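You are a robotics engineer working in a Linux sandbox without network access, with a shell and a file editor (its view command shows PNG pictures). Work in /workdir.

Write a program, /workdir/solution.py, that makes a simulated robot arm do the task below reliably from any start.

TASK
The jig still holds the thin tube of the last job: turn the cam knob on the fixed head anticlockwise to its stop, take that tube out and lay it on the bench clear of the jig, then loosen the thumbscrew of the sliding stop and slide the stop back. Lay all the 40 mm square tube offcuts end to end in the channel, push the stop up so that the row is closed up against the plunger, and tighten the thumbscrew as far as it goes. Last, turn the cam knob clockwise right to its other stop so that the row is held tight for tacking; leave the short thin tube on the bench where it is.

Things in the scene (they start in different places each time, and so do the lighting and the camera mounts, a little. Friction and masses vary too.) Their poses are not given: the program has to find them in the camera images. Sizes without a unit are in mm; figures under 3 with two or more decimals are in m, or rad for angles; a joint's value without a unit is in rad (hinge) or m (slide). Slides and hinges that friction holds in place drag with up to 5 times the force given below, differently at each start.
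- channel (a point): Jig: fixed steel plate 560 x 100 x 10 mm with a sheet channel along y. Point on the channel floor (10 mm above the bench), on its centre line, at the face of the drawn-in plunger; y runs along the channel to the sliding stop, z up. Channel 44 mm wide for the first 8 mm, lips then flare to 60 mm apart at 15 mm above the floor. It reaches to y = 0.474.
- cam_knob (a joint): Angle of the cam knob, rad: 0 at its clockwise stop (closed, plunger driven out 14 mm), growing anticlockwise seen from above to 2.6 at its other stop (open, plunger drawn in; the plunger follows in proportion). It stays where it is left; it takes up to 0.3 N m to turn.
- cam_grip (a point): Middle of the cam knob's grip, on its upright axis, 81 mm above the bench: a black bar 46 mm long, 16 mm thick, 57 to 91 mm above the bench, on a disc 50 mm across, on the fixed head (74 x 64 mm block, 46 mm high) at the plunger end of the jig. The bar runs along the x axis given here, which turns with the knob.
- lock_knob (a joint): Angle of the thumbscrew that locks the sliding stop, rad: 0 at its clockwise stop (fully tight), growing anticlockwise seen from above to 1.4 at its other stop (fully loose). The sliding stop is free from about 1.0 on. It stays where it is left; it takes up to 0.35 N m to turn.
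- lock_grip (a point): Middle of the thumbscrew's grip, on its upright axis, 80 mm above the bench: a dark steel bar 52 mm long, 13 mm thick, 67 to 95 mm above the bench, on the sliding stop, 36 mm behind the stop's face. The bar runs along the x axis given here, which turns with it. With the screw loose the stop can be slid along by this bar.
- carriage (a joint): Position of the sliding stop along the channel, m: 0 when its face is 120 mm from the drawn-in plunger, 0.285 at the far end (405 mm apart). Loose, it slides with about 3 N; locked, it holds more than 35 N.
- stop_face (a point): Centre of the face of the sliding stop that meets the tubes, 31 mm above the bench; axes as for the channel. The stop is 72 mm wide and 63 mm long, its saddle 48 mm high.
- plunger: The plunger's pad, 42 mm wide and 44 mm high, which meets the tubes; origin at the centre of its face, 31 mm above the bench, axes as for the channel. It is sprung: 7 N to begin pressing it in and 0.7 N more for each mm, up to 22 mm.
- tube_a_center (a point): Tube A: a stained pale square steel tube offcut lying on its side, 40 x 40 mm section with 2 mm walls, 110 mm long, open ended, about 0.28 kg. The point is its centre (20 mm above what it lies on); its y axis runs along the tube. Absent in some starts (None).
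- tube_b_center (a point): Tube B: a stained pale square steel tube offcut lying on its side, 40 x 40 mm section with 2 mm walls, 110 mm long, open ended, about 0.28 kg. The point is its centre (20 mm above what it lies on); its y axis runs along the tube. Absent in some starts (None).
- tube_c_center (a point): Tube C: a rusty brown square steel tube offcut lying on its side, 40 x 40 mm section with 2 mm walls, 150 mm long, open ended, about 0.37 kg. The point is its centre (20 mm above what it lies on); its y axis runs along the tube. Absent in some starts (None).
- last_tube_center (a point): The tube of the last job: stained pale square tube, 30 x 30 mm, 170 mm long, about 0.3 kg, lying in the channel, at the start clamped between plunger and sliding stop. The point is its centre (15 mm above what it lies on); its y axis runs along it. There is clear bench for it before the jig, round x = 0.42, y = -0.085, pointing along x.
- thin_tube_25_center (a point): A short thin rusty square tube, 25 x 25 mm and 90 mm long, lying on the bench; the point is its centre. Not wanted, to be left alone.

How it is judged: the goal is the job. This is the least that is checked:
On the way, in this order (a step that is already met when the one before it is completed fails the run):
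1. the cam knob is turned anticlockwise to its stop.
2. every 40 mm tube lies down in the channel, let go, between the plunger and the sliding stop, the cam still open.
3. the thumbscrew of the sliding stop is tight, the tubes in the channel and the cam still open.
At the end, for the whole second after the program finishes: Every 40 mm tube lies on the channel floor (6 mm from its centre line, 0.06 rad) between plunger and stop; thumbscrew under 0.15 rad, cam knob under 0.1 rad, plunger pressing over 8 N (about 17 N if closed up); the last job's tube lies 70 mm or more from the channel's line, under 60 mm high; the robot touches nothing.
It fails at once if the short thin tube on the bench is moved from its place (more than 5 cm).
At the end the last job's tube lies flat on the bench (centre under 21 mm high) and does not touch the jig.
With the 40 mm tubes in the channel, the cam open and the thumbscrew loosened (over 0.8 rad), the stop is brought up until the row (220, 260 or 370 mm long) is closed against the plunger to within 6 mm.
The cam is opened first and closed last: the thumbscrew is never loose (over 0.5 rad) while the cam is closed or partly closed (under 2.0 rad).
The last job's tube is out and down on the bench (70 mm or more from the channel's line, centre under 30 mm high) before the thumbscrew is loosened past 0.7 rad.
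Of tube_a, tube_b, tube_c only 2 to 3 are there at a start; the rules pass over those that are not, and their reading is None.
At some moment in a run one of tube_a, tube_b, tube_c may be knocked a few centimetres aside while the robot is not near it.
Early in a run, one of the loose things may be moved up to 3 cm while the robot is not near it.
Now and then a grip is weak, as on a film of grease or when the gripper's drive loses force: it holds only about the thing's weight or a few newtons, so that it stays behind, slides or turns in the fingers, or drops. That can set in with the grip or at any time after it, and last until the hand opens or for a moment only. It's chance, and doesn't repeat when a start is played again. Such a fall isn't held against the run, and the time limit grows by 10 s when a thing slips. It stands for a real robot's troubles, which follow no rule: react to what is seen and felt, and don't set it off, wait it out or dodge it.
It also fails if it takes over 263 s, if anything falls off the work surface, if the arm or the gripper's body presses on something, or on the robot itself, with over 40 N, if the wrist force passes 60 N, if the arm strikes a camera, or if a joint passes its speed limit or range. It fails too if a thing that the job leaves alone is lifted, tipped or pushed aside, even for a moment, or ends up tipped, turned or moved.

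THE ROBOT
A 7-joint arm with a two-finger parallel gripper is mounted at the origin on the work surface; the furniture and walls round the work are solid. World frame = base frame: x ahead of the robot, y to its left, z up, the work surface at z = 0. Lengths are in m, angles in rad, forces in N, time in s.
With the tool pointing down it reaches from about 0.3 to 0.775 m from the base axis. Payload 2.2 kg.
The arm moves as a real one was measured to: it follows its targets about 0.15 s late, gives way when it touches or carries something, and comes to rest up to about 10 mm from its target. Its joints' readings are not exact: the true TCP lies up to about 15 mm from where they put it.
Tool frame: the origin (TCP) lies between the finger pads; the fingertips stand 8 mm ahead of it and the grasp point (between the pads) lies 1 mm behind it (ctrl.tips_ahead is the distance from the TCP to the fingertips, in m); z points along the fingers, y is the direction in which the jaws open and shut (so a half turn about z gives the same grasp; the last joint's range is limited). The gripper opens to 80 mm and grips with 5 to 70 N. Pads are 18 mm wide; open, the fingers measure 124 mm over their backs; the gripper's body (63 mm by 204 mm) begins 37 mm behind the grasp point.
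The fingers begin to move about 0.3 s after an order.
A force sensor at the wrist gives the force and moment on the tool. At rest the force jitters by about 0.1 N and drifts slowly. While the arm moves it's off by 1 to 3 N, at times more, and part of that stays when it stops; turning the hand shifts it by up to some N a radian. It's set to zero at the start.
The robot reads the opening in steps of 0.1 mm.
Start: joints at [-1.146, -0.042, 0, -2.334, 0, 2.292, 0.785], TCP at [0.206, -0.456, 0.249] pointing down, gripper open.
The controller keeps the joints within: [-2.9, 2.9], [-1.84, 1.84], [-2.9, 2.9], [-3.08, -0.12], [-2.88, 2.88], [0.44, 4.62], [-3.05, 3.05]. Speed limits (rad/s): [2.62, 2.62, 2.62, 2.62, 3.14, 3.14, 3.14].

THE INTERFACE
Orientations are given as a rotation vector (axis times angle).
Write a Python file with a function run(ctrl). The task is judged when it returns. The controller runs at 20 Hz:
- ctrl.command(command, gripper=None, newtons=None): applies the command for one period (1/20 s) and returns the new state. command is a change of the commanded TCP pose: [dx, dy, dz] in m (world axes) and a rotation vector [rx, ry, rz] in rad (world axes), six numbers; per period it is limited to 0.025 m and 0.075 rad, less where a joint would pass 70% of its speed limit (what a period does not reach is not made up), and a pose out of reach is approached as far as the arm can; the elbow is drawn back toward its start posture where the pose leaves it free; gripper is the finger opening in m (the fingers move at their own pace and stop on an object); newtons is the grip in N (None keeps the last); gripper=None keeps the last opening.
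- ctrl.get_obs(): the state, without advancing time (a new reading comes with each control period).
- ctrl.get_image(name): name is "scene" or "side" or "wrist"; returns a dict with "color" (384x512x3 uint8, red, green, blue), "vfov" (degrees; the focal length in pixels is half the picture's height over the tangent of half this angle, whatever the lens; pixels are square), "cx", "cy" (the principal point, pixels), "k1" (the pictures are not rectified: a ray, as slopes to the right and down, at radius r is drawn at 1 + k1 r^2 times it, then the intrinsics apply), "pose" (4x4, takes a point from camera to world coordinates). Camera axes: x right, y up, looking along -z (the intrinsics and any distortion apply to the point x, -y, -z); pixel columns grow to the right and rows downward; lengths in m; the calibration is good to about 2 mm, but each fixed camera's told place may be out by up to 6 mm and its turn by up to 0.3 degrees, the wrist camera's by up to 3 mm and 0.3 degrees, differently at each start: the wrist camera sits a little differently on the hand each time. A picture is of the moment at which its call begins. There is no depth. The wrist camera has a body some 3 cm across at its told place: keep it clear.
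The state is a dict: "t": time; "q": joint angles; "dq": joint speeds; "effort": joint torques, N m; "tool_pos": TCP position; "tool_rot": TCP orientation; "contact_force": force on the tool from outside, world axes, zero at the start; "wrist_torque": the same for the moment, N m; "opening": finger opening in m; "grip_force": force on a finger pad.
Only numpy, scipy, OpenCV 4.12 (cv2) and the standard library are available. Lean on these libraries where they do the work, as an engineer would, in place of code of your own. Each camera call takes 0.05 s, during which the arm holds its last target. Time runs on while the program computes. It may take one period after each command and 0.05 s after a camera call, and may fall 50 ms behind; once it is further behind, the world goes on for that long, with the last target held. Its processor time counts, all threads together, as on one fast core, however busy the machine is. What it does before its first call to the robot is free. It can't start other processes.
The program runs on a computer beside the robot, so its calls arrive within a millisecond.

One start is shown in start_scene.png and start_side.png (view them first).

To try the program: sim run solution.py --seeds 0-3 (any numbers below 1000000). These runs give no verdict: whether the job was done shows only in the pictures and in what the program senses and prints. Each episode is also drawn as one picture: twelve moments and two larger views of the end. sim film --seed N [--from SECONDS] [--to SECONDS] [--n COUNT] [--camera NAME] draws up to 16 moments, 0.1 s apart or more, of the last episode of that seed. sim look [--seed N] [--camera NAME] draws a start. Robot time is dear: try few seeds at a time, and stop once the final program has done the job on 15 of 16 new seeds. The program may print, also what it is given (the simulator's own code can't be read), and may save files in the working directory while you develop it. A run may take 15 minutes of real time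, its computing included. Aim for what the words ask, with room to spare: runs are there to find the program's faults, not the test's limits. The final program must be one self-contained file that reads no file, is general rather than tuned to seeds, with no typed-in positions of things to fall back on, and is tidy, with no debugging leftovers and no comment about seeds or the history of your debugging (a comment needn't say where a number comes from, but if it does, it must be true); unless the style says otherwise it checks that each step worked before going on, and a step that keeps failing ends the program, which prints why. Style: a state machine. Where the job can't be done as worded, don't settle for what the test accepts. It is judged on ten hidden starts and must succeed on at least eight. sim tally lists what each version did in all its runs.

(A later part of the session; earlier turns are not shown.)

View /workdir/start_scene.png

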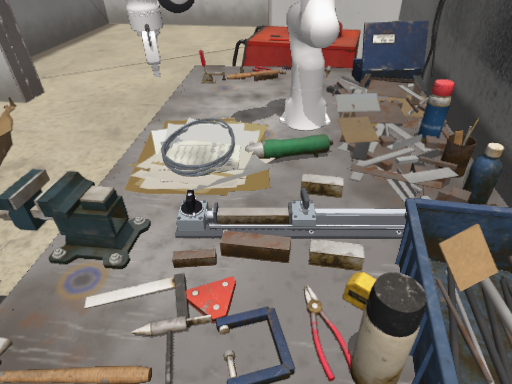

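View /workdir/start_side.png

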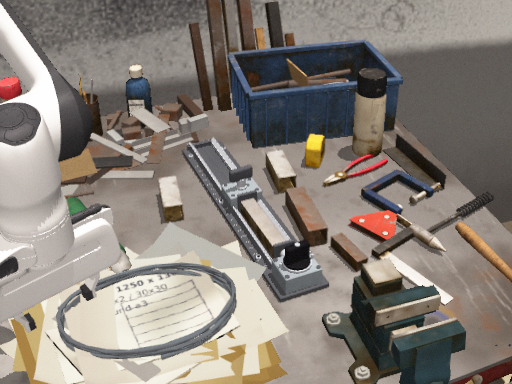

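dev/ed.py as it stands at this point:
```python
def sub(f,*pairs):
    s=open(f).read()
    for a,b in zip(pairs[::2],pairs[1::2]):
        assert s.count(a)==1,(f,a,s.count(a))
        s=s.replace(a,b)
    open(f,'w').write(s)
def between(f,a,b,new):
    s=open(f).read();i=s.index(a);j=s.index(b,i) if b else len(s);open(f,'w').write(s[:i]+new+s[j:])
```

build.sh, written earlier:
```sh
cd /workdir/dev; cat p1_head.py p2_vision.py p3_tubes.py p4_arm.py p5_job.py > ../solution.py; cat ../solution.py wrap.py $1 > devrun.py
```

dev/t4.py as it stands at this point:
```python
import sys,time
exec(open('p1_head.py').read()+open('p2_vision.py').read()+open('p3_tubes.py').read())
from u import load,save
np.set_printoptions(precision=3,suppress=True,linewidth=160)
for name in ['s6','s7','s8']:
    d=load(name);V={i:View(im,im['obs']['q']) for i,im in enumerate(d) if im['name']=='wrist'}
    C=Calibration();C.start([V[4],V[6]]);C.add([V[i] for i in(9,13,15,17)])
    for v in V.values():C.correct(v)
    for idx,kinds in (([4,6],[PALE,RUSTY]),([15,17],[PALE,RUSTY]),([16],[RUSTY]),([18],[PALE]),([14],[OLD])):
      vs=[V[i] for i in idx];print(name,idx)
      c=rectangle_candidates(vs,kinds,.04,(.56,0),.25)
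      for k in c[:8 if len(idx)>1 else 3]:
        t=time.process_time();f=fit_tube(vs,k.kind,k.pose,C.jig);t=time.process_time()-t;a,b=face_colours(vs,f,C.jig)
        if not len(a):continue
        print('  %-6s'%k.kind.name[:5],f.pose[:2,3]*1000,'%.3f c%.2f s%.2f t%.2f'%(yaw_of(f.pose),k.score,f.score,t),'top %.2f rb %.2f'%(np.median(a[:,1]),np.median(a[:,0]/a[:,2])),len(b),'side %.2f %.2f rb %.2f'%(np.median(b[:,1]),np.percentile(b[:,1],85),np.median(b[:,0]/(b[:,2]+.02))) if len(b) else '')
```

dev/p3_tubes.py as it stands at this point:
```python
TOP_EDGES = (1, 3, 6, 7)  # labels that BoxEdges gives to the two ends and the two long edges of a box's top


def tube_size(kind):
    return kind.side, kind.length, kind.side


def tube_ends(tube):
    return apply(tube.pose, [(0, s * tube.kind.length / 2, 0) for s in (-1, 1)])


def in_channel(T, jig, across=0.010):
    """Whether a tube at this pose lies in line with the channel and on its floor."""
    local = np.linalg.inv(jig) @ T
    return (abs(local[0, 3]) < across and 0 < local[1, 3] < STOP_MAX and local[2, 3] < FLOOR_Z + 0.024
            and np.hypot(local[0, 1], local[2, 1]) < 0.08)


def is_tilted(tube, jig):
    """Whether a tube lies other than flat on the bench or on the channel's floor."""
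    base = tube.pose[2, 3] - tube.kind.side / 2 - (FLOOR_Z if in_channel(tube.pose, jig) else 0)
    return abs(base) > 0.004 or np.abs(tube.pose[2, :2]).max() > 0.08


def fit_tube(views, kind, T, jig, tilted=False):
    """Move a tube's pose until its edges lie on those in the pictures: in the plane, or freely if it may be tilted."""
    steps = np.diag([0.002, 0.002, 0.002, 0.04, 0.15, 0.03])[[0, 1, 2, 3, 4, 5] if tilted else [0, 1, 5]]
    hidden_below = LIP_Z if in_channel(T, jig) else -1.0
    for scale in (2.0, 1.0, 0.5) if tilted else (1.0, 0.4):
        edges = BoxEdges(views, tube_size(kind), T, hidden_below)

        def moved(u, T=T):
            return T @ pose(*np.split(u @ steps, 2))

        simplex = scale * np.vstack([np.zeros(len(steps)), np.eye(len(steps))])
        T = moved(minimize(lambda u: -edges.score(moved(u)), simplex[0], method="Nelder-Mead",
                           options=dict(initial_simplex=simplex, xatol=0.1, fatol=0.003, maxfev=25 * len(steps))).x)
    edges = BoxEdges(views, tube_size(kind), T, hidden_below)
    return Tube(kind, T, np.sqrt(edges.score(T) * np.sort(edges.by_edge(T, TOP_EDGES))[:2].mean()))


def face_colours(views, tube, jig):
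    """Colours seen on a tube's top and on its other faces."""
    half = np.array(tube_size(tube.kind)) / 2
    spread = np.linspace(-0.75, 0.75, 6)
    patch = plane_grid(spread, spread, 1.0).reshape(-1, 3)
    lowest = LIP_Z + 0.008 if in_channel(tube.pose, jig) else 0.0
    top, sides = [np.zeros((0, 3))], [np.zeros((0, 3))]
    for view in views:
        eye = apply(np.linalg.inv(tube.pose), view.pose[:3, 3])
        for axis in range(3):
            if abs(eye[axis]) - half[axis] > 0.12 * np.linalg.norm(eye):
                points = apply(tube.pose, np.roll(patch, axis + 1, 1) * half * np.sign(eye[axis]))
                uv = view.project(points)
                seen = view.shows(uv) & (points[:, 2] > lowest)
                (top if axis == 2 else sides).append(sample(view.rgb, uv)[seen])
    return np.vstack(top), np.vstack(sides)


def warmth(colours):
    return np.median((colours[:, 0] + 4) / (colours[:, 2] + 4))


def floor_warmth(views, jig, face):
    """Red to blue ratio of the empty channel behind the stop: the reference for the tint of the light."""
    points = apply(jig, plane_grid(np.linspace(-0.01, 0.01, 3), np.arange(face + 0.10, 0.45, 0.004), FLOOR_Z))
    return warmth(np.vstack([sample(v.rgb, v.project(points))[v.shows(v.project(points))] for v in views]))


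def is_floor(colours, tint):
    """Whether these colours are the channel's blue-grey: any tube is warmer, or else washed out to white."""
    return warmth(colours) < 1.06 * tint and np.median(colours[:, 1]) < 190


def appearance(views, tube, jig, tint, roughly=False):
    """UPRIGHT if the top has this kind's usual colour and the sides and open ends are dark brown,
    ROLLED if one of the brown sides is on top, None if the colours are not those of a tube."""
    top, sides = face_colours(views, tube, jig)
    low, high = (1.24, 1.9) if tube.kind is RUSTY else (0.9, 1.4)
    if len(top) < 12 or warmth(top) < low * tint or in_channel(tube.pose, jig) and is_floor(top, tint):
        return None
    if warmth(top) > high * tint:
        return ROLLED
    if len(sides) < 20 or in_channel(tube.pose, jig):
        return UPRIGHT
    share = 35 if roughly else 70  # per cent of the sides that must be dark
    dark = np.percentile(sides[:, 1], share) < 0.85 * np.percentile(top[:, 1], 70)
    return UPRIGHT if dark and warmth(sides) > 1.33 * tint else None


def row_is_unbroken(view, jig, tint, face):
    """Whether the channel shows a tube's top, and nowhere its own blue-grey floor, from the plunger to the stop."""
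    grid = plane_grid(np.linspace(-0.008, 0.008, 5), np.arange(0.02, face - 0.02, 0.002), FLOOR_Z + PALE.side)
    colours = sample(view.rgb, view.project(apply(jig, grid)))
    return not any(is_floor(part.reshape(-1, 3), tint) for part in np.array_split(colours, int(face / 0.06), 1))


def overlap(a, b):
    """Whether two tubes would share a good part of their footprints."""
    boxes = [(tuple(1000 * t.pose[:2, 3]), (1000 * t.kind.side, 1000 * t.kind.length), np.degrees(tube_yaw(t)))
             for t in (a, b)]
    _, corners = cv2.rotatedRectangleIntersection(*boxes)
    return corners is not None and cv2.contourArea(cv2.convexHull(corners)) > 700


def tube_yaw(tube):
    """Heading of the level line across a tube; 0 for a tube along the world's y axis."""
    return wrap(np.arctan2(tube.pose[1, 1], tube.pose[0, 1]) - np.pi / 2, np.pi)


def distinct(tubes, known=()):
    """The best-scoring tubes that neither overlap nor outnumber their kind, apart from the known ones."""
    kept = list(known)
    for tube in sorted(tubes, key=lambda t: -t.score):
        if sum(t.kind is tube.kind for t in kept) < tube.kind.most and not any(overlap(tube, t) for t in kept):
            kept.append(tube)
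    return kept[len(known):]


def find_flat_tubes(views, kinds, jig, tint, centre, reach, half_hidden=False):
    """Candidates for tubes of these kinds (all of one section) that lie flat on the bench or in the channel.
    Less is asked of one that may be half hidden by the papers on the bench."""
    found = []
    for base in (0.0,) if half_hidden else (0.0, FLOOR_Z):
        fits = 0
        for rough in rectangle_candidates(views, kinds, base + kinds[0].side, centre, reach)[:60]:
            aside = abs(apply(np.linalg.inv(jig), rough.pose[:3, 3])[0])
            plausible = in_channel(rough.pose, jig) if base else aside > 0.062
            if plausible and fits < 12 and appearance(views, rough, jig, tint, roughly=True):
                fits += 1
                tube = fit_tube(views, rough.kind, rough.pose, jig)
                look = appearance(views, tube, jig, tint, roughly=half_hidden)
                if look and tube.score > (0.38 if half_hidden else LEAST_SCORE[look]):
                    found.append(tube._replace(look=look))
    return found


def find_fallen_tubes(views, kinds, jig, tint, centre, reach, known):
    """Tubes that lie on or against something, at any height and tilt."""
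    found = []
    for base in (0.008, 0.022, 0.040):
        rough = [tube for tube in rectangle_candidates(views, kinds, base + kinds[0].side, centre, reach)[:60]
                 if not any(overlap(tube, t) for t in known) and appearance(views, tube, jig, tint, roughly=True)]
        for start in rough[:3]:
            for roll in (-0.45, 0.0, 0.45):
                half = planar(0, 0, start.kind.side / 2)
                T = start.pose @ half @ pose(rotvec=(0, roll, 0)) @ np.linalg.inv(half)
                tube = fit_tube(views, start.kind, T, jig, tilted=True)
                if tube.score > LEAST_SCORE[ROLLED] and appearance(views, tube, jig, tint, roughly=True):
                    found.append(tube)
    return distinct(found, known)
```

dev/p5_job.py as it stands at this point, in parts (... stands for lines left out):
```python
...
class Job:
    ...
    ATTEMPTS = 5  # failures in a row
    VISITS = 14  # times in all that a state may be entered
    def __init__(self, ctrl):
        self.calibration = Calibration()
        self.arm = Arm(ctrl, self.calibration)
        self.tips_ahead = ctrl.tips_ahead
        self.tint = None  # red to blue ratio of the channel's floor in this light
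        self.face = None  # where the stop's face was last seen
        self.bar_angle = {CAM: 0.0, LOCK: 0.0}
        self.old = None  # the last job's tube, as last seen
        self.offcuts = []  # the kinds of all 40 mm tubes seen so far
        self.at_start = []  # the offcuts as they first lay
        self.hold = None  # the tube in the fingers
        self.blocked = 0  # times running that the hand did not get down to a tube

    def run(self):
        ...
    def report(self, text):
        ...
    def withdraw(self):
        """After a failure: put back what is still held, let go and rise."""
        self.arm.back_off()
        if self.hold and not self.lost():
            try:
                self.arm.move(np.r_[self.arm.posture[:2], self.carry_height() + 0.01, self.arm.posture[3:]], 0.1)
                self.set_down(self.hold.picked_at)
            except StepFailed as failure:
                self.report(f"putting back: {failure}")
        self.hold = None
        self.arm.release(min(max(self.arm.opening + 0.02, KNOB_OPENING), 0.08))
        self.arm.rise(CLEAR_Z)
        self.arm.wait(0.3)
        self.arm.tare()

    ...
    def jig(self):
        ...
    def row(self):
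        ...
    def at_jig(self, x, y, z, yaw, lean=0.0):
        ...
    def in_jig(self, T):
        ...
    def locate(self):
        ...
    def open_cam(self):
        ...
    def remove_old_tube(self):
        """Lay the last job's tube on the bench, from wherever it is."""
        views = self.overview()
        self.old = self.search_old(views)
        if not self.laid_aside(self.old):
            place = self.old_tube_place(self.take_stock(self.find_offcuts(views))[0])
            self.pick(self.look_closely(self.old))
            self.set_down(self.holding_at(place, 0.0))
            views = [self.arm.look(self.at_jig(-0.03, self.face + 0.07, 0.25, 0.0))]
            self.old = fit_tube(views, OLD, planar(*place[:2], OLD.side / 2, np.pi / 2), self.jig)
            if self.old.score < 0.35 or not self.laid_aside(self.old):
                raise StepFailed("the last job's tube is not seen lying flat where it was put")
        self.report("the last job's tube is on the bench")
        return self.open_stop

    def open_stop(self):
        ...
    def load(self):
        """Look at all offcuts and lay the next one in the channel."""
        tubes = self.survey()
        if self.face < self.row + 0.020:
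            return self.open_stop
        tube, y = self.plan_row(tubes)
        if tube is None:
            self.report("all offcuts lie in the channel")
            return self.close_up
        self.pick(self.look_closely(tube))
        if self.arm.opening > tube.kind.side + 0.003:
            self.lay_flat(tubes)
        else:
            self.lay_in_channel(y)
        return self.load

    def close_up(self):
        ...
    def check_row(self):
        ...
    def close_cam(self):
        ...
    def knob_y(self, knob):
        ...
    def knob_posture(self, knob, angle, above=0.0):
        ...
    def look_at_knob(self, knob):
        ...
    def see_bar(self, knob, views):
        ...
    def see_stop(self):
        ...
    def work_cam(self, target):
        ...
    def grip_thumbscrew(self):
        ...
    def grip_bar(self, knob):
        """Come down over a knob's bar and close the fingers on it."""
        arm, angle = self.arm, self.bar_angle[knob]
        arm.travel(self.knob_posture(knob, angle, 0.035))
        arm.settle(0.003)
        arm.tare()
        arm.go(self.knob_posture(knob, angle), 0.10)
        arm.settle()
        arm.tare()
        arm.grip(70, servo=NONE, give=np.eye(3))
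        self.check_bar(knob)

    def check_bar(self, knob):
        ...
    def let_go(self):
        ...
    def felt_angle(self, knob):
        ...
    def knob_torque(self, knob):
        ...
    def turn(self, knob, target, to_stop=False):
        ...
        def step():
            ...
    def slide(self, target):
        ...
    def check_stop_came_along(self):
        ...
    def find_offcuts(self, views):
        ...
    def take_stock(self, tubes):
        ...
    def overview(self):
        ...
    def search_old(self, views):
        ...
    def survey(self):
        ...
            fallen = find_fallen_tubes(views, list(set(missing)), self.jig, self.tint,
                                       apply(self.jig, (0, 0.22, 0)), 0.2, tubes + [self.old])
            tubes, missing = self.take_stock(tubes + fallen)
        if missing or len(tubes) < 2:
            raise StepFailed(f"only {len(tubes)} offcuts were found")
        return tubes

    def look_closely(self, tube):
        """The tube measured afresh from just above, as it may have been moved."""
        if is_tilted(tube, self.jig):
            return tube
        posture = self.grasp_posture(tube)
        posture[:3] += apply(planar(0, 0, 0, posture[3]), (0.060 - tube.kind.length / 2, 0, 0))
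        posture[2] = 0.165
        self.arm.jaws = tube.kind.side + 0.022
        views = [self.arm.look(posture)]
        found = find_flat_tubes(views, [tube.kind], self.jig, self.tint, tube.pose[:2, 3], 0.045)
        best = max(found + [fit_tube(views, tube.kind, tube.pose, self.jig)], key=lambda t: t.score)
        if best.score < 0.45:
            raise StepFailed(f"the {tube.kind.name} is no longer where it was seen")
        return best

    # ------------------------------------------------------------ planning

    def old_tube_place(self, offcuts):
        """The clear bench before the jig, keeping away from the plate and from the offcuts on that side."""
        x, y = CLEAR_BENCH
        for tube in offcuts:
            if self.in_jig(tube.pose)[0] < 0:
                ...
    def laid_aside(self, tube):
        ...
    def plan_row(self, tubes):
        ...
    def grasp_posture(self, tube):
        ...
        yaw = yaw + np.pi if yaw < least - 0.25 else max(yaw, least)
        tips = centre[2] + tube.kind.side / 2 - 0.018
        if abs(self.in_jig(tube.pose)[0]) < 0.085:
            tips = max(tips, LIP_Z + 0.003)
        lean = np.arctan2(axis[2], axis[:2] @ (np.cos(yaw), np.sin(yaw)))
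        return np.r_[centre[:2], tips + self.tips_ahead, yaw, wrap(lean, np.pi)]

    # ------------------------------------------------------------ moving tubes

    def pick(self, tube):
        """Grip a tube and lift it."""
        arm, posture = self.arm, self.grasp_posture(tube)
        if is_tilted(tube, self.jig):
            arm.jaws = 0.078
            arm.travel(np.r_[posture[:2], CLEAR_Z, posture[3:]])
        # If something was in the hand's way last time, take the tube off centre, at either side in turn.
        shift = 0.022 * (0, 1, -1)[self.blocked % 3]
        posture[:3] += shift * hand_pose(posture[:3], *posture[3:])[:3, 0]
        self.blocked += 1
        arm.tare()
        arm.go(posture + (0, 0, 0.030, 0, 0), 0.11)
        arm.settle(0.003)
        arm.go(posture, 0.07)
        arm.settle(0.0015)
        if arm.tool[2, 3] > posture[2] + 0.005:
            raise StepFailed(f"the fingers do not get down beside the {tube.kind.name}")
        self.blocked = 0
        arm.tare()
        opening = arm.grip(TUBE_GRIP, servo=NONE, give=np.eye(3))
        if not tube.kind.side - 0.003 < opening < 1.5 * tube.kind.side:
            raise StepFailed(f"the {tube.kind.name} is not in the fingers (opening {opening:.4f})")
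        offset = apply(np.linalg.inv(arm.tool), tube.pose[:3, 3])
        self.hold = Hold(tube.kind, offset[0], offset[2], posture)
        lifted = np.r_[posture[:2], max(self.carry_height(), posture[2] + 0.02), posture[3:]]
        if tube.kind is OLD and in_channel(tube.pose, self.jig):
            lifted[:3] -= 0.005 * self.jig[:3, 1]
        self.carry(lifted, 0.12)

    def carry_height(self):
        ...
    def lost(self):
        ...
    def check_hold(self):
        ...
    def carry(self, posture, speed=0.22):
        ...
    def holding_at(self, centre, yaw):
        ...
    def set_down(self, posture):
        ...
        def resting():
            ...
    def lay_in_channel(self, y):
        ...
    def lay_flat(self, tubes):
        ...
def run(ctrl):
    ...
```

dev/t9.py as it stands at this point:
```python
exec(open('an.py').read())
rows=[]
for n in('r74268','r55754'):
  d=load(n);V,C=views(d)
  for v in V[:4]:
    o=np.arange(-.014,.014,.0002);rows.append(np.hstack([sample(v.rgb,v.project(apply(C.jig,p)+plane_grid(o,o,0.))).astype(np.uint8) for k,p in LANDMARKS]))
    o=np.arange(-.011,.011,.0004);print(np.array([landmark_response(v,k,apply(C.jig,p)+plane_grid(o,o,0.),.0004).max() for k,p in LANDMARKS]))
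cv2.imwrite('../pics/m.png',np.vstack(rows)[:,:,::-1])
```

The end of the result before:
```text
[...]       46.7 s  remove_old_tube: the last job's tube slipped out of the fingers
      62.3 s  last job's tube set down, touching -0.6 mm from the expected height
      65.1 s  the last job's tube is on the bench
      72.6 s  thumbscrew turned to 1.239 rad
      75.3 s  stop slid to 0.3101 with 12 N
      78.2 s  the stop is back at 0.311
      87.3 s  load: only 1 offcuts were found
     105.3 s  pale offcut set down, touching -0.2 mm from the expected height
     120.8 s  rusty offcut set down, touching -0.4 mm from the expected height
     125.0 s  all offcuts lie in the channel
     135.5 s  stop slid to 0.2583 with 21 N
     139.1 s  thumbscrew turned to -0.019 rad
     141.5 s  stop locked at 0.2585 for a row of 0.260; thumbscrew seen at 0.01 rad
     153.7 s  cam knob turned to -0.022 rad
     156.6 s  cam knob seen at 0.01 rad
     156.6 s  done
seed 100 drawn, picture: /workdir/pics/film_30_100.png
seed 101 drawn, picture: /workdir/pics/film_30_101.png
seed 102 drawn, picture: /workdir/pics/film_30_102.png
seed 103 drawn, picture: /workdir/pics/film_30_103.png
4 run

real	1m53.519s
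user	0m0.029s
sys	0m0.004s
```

```bash
cd /workdir; sim film --seed 102 --from 95.5 --to 98.2 --n 6 --camera side; sim film --seed 102 --from 95.5 --to 98.2 --n 6 --camera wrist;  sim film --seed 100 --from 81 --to 83.2 --n 6 --camera side; sim film --seed 103 --from 80 --to 92 --n 12 --camera wrist
```

```text
picture: /workdir/pics/part_0_102.png
picture: /workdir/pics/part_1_102.png
picture: /workdir/pics/part_2_100.png
picture: /workdir/pics/part_3_103.png
```

View /workdir/pics/part_0_102.png

View /workdir/pics/part_1_102.png

View /workdir/pics/part_2_100.png

View /workdir/pics/part_3_103.png

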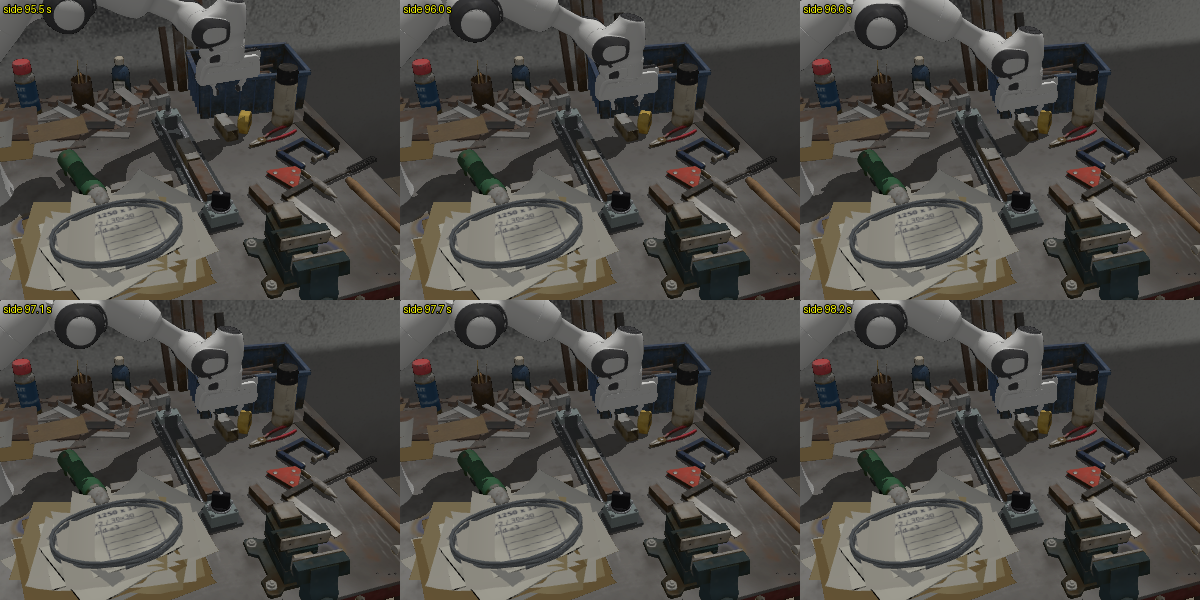

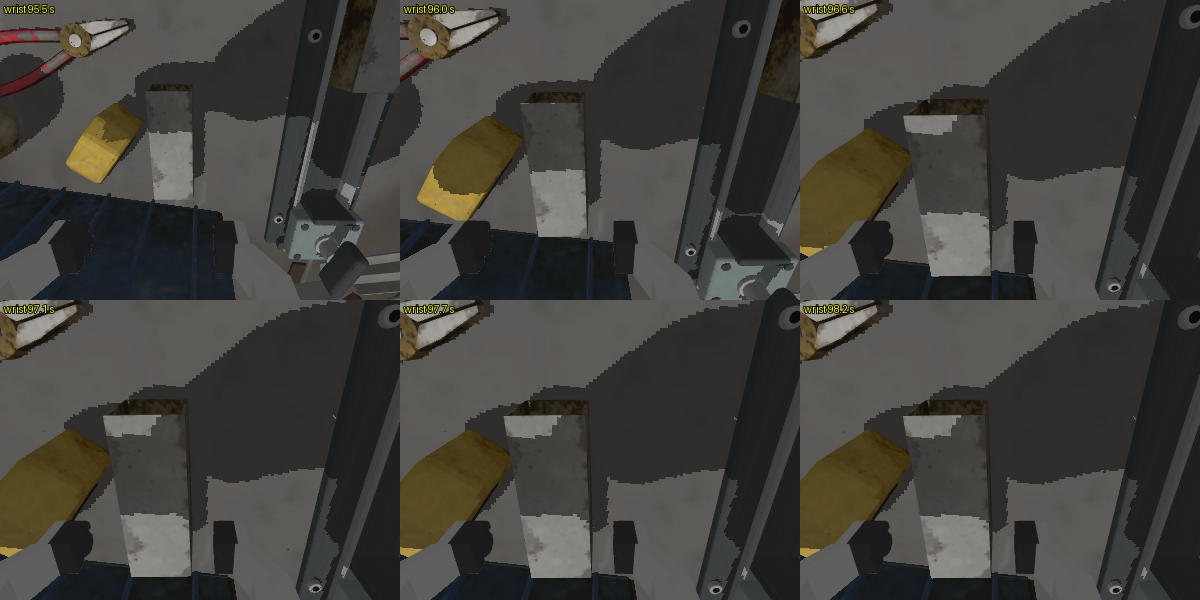

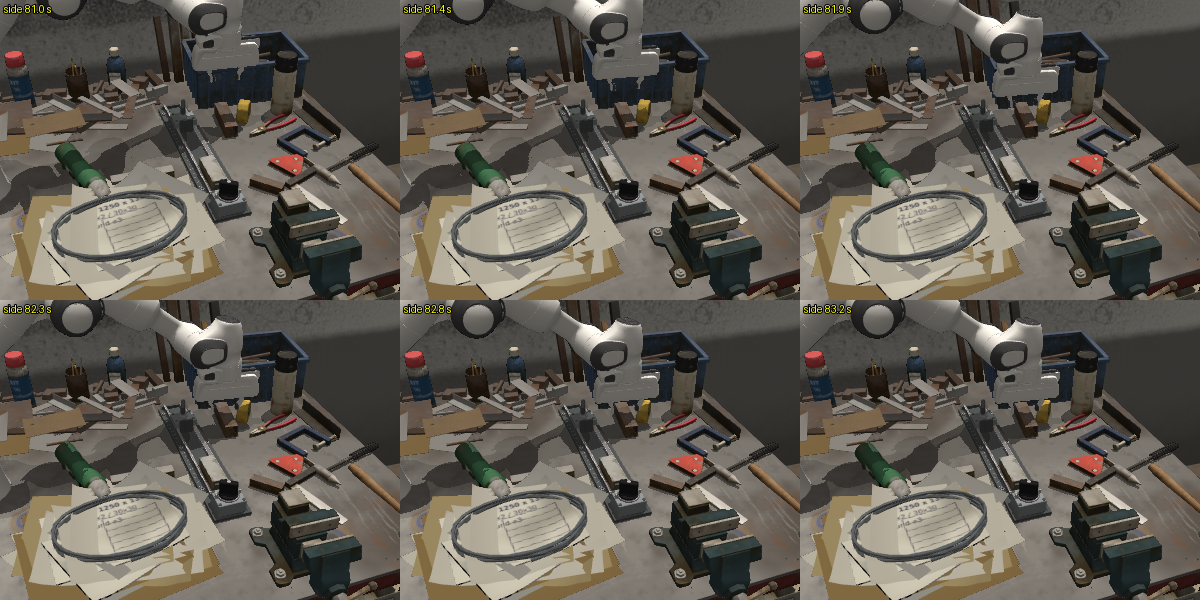

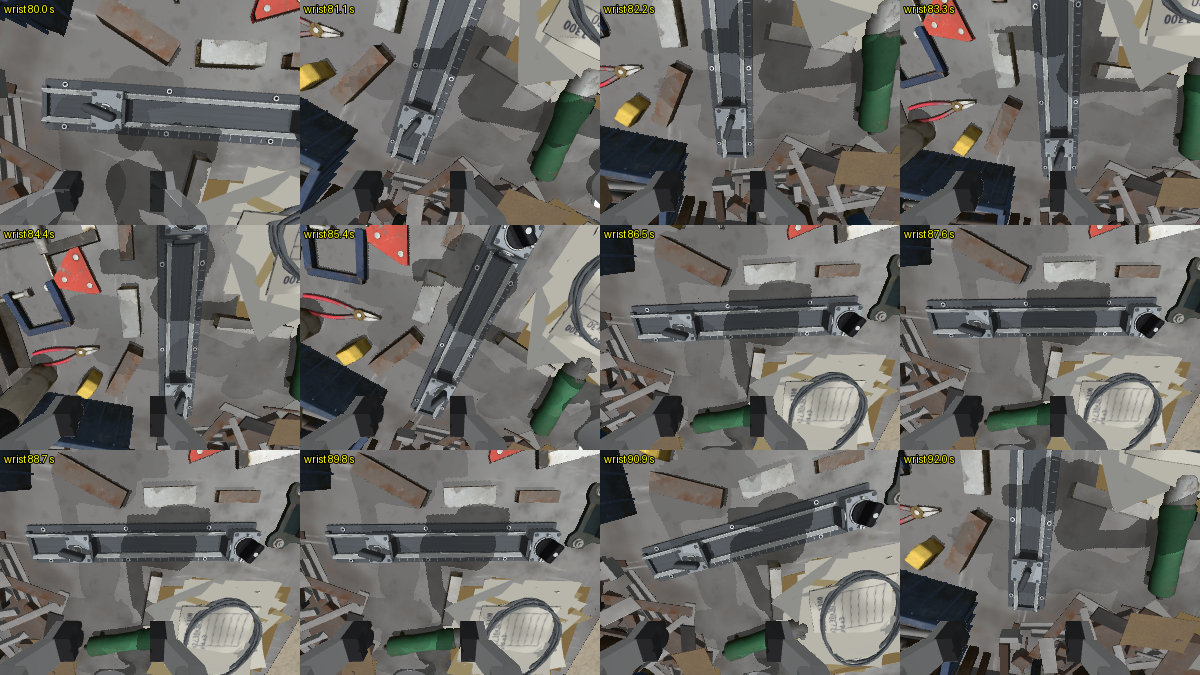

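```bash
cd /workdir/dev; python3 - <<'E'
from ed import *
sub('p3_tubes.py','def overlap','''def clutter(view, points, tint, tubes):
    """Share of these points that lie over one of the tubes or show something strongly coloured, unlike the bench."""
    colours = sample(view.rgb, view.project(points))
    ratio = (colours[:, 0] + 4) / (colours[:, 2] + 4) / tint
    taken = (ratio > 1.6) | (ratio < 0.7)
    for tube in tubes:
        local = apply(np.linalg.inv(tube.pose), points)
        taken |= (np.abs(local[:, :2]) < np.array(tube_size(tube.kind)[:2]) / 2 + 0.002).all(1)
    return taken.mean()


def overlap''')
between('p5_job.py','    def look_closely','    # ------------------------------------------------------------ planning','''    def look_closely(self, tube):
        """The tube measured afresh from just above, as it may have been moved, and the picture of it."""
        posture = self.grasp_posture(tube)
        posture[:3] += apply(planar(0, 0, 0, posture[3]), (0.060 - tube.kind.length / 2, 0, 0))
        posture[2] = 0.165
        view = self.arm.look(posture)
        if is_tilted(tube, self.jig):
            return tube, view
        found = find_flat_tubes([view], [tube.kind], self.jig, self.tint, tube.pose[:2, 3], 0.045)
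        best = max(found + [fit_tube([view], tube.kind, tube.pose, self.jig)], key=lambda t: t.score)
        if best.score < 0.45:
            raise StepFailed(f"the {tube.kind.name} is no longer where it was seen")
        return best, view

''')
between('p5_job.py','    def pick(','        arm.tare()\n        arm.go(posture + (0, 0, 0.030','''    def pick(self, tube, others):
        """Grip a tube and lift it."""
        arm = self.arm
        arm.jaws = tube.kind.side + (0.036 if is_tilted(tube, self.jig) else 0.015)
        tube, view = self.look_closely(tube)
        posture = self.grasp_posture(tube)
        shift = self.choose_grip(tube, view, others)
        posture[:3] += shift * hand_pose(posture[:3], *posture[3:])[:3, 0]
        self.blocked.append(shift)
        if abs(shift) > 0.01:
            self.report(f"taking the {tube.kind.name} {1000 * shift:+.0f} mm off centre")
            arm.go(np.r_[posture[:2], arm.posture[2], posture[3:]])
''')
sub('p5_job.py','0.030, 0, 0), 0.11)','0.030, 0, 0), 0.09)','        self.blocked = 0\n','        self.blocked.clear()\n','self.blocked = 0  # times running that the hand did not get down to a tube','self.blocked = []  # places along the tube in question at which the hand did not get down',
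'self.pick(self.look_closely(tube))','self.pick(tube, [t for t in tubes if t is not tube] + [self.old])',
'''            place = self.old_tube_place(self.take_stock(self.find_offcuts(views))[0])
            self.pick(self.look_closely(self.old))
''','''            offcuts, _ = self.take_stock(self.find_offcuts(views))
            place = self.old_tube_place(offcuts)
            self.pick(self.old, offcuts)
''','''    # ------------------------------------------------------------ moving tubes''','''    def choose_grip(self, tube, view, others):
        """How far from the tube's middle, towards the camera, to grip it so that the fingers have room."""
        posture = self.grasp_posture(tube)
        frame = planar(*posture[:2], 0, posture[3])
        beside = tube.kind.side / 2 + np.arange(0.005, 0.031, 0.003)
        fingers = plane_grid(np.arange(-0.014, 0.015, 0.002), np.r_[-beside, beside], 0.05).reshape(-1, 3)

        def cost(shift):
            crowded = clutter(view, apply(frame, fingers + (shift, 0, 0)), self.tint, others)
            return crowded + abs(shift) + sum(abs(shift - failed) < 0.015 for failed in self.blocked)

        return min([s for s in np.arange(-0.024, 0.050, 0.006) if s < tube.kind.length / 2 - 0.012], key=cost)

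    # ------------------------------------------------------------ moving tubes''')
E
sh build.sh; cd ..; sim run dev/devrun.py --seeds 100,102
```

```text
seed 100: ran (129.62 s, 4.22 s of it while the program computed)
  peaks (forces smoothed over 0.04 s; joint_speed as a share of its limit): {'wrist_N': 13.02, 'joint_speed': 0.63}
  printed:
       9.2 s  jig at [ 0.602 -0.21 ], turned 0.035; offcuts: ['rusty offcut', 'pale offcut']
      19.0 s  cam knob turned to 2.615 rad
      21.7 s  cam knob seen at 2.61 rad
      40.2 s  last job's tube set down, touching -0.5 mm from the expected height
      43.2 s  the last job's tube is on the bench
      50.5 s  thumbscrew turned to 1.234 rad
      52.9 s  stop slid to 0.3096 with 2 N
      55.7 s  the stop is back at 0.311
      74.7 s  pale offcut set down, touching +0.4 mm from the expected height
      81.4 s  taking the rusty offcut +36 mm off centre
      91.4 s  rusty offcut set down, touching -0.6 mm from the expected height
      95.8 s  all offcuts lie in the channel
     106.3 s  stop slid to 0.2584 with 11 N
     109.7 s  thumbscrew turned to -0.021 rad
     112.6 s  stop locked at 0.2600 for a row of 0.260; thumbscrew seen at 0.01 rad
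     125.3 s  cam knob turned to -0.014 rad
     128.1 s  cam knob seen at 0.01 rad
     128.1 s  done
    saved r48079
seed 102: ran (142.77 s, 4.52 s of it while the program computed)
  peaks (forces smoothed over 0.04 s; joint_speed as a share of its limit): {'wrist_N': 15.72, 'joint_speed': 0.62}
  printed:
       9.2 s  jig at [ 0.591 -0.208], turned 0.083; offcuts: ['pale offcut', 'pale offcut', 'rusty offcut']
      19.8 s  cam knob turned to 2.613 rad
      22.6 s  cam knob seen at 2.61 rad
      41.0 s  last job's tube set down, touching -0.6 mm from the expected height
      43.9 s  the last job's tube is on the bench
      51.1 s  thumbscrew turned to 1.237 rad
      54.5 s  stop slid to 0.4007 with 3 N
      57.4 s  the stop is back at 0.403
      73.4 s  rusty offcut set down, touching -0.5 mm from the expected height
      88.8 s  pale offcut set down, touching +0.3 mm from the expected height
      95.7 s  taking the pale offcut -24 mm off centre
     104.5 s  pale offcut set down, touching -0.7 mm from the expected height
     109.0 s  all offcuts lie in the channel
     119.2 s  stop slid to 0.3683 with 15 N
     122.6 s  thumbscrew turned to -0.024 rad
     125.5 s  stop locked at 0.3680 for a row of 0.370; thumbscrew seen at 0.01 rad
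     138.4 s  cam knob turned to -0.015 rad
     141.3 s  cam knob seen at 0.01 rad
     141.3 s  done
    saved r68821
seed 100 drawn, picture: /workdir/pics/film_32_100.png
seed 102 drawn, picture: /workdir/pics/film_32_102.png
2 run
```

```bash
cd /workdir/dev; cat > t12.py <<'E'
exec(open('an.py').read());I=[]
for n in('r48079','r68821','r74809','r60803','r55754','r82645'):
  d=load(n);V,C=views(d);J=C.jig;tint=d['tint'];job=Job.__new__(Job);job.calibration=C;job.tips_ahead=.008
  for i,v in enumerate(V):
    T=C.tool(v.q)
    if abs(T[2,3]-.165)<.008 and v.t>58:
        f=distinct(find_flat_tubes([v],[PALE,RUSTY],J,tint,T[:2,3],.045))
        if not f: print(n,i,'none');continue
        t=f[0];p=job.grasp_posture(t);fr=planar(*p[:2],0,p[3]);b=.02+np.arange(.005,.031,.003);F=plane_grid(np.arange(-.014,.015,.002),np.r_[-b,b],.05).reshape(-1,3)
        c=np.array([clutter(v,apply(fr,F+(s,0,0)),tint,[]) for s in np.arange(-.024,.05,.006)]);print(n,i,t.pose[:2,3],round(tube_yaw(t),2),round(t.score,2),c.round(2))
        if c[4]>.02:I.append(d['ims'][i]['color'])
cv2.imwrite('../pics/m.png',np.hstack(I)[:,:,::-1])
E
python3 t12.py
```

View /workdir/pics/m.png

View /workdir/pics/film_32_102.png

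```text
r48079 14 [0.441 0.06 ] 0.34 0.72 [0. 0. 0. 0. 0. 0. 0. 0. 0. 0. 0. 0. 0.]
r48079 17 [0.725 0.124] -0.08 0.7 [0.16 0.22 0.28 0.33 0.37 0.36 0.3  0.22 0.13 0.05 0.   0.   0.  ]
r68821 14 [ 0.697 -0.067] 0.2 0.75 [0. 0. 0. 0. 0. 0. 0. 0. 0. 0. 0. 0. 0.]
r68821 17 [0.45  0.062] 0.13 0.76 [0. 0. 0. 0. 0. 0. 0. 0. 0. 0. 0. 0. 0.]
r68821 20 [0.729 0.139] 0.1 0.7 [0.   0.01 0.04 0.08 0.14 0.21 0.29 0.37 0.4  0.39 0.32 0.23 0.13]
r74809 14 [ 0.694 -0.063] -0.16 0.75 [0. 0. 0. 0. 0. 0. 0. 0. 0. 0. 0. 0. 0.]
r74809 20 [0.455 0.021] 0.13 0.68 [0. 0. 0. 0. 0. 0. 0. 0. 0. 0. 0. 0. 0.]
r74809 23 [ 0.665 -0.005] 0.15 0.86 [0.27 0.35 0.4  0.37 0.3  0.24 0.14 0.04 0.   0.   0.   0.   0.  ]
r74809 26 [0.703 0.091] 0.08 0.75 [0.01 0.02 0.02 0.02 0.01 0.   0.   0.   0.   0.   0.   0.   0.  ]
r60803 17 [0.424 0.062] 0.26 0.81 [0. 0. 0. 0. 0. 0. 0. 0. 0. 0. 0. 0. 0.]
r60803 20 [0.673 0.142] 0.44 0.78 [0. 0. 0. 0. 0. 0. 0. 0. 0. 0. 0. 0. 0.]
r55754 14 [ 0.687 -0.053] -0.1 0.67 [0. 0. 0. 0. 0. 0. 0. 0. 0. 0. 0. 0. 0.]
r55754 17 [ 0.502 -0.01 ] -0.11 0.82 [0.05 0.06 0.07 0.07 0.09 0.09 0.06 0.05 0.03 0.01 0.   0.   0.  ]
r55754 20 [0.446 0.071] -0.18 0.71 [0. 0. 0. 0. 0. 0. 0. 0. 0. 0. 0. 0. 0.]
r55754 23 [0.689 0.122] 0.17 0.68 [0. 0. 0. 0. 0. 0. 0. 0. 0. 0. 0. 0. 0.]
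r82645 16 [ 0.688 -0.053] -0.07 0.78 [0. 0. 0. 0. 0. 0. 0. 0. 0. 0. 0. 0. 0.]
r82645 19 [0.396 0.046] 0.06 0.58 [0. 0. 0. 0. 0. 0. 0. 0. 0. 0. 0. 0. 0.]
r82645 22 [0.685 0.109] 0.28 0.65 [0. 0. 0. 0. 0. 0. 0. 0. 0. 0. 0. 0. 0.]
r82645 25 [0.686 0.108] 0.28 0.63 [0. 0. 0. 0. 0. 0. 0. 0. 0. 0. 0. 0. 0.]
r82645 28 [0.685 0.109] 0.28 0.63 [0. 0. 0. 0. 0. 0. 0. 0. 0. 0. 0. 0. 0.]
r82645 31 [0.686 0.109] 0.28 0.62 [0. 0. 0. 0. 0. 0. 0. 0. 0. 0. 0. 0. 0.]
r82645 34 [0.686 0.109] 0.28 0.63 [0. 0. 0. 0. 0. 0. 0. 0. 0. 0. 0. 0. 0.]
```

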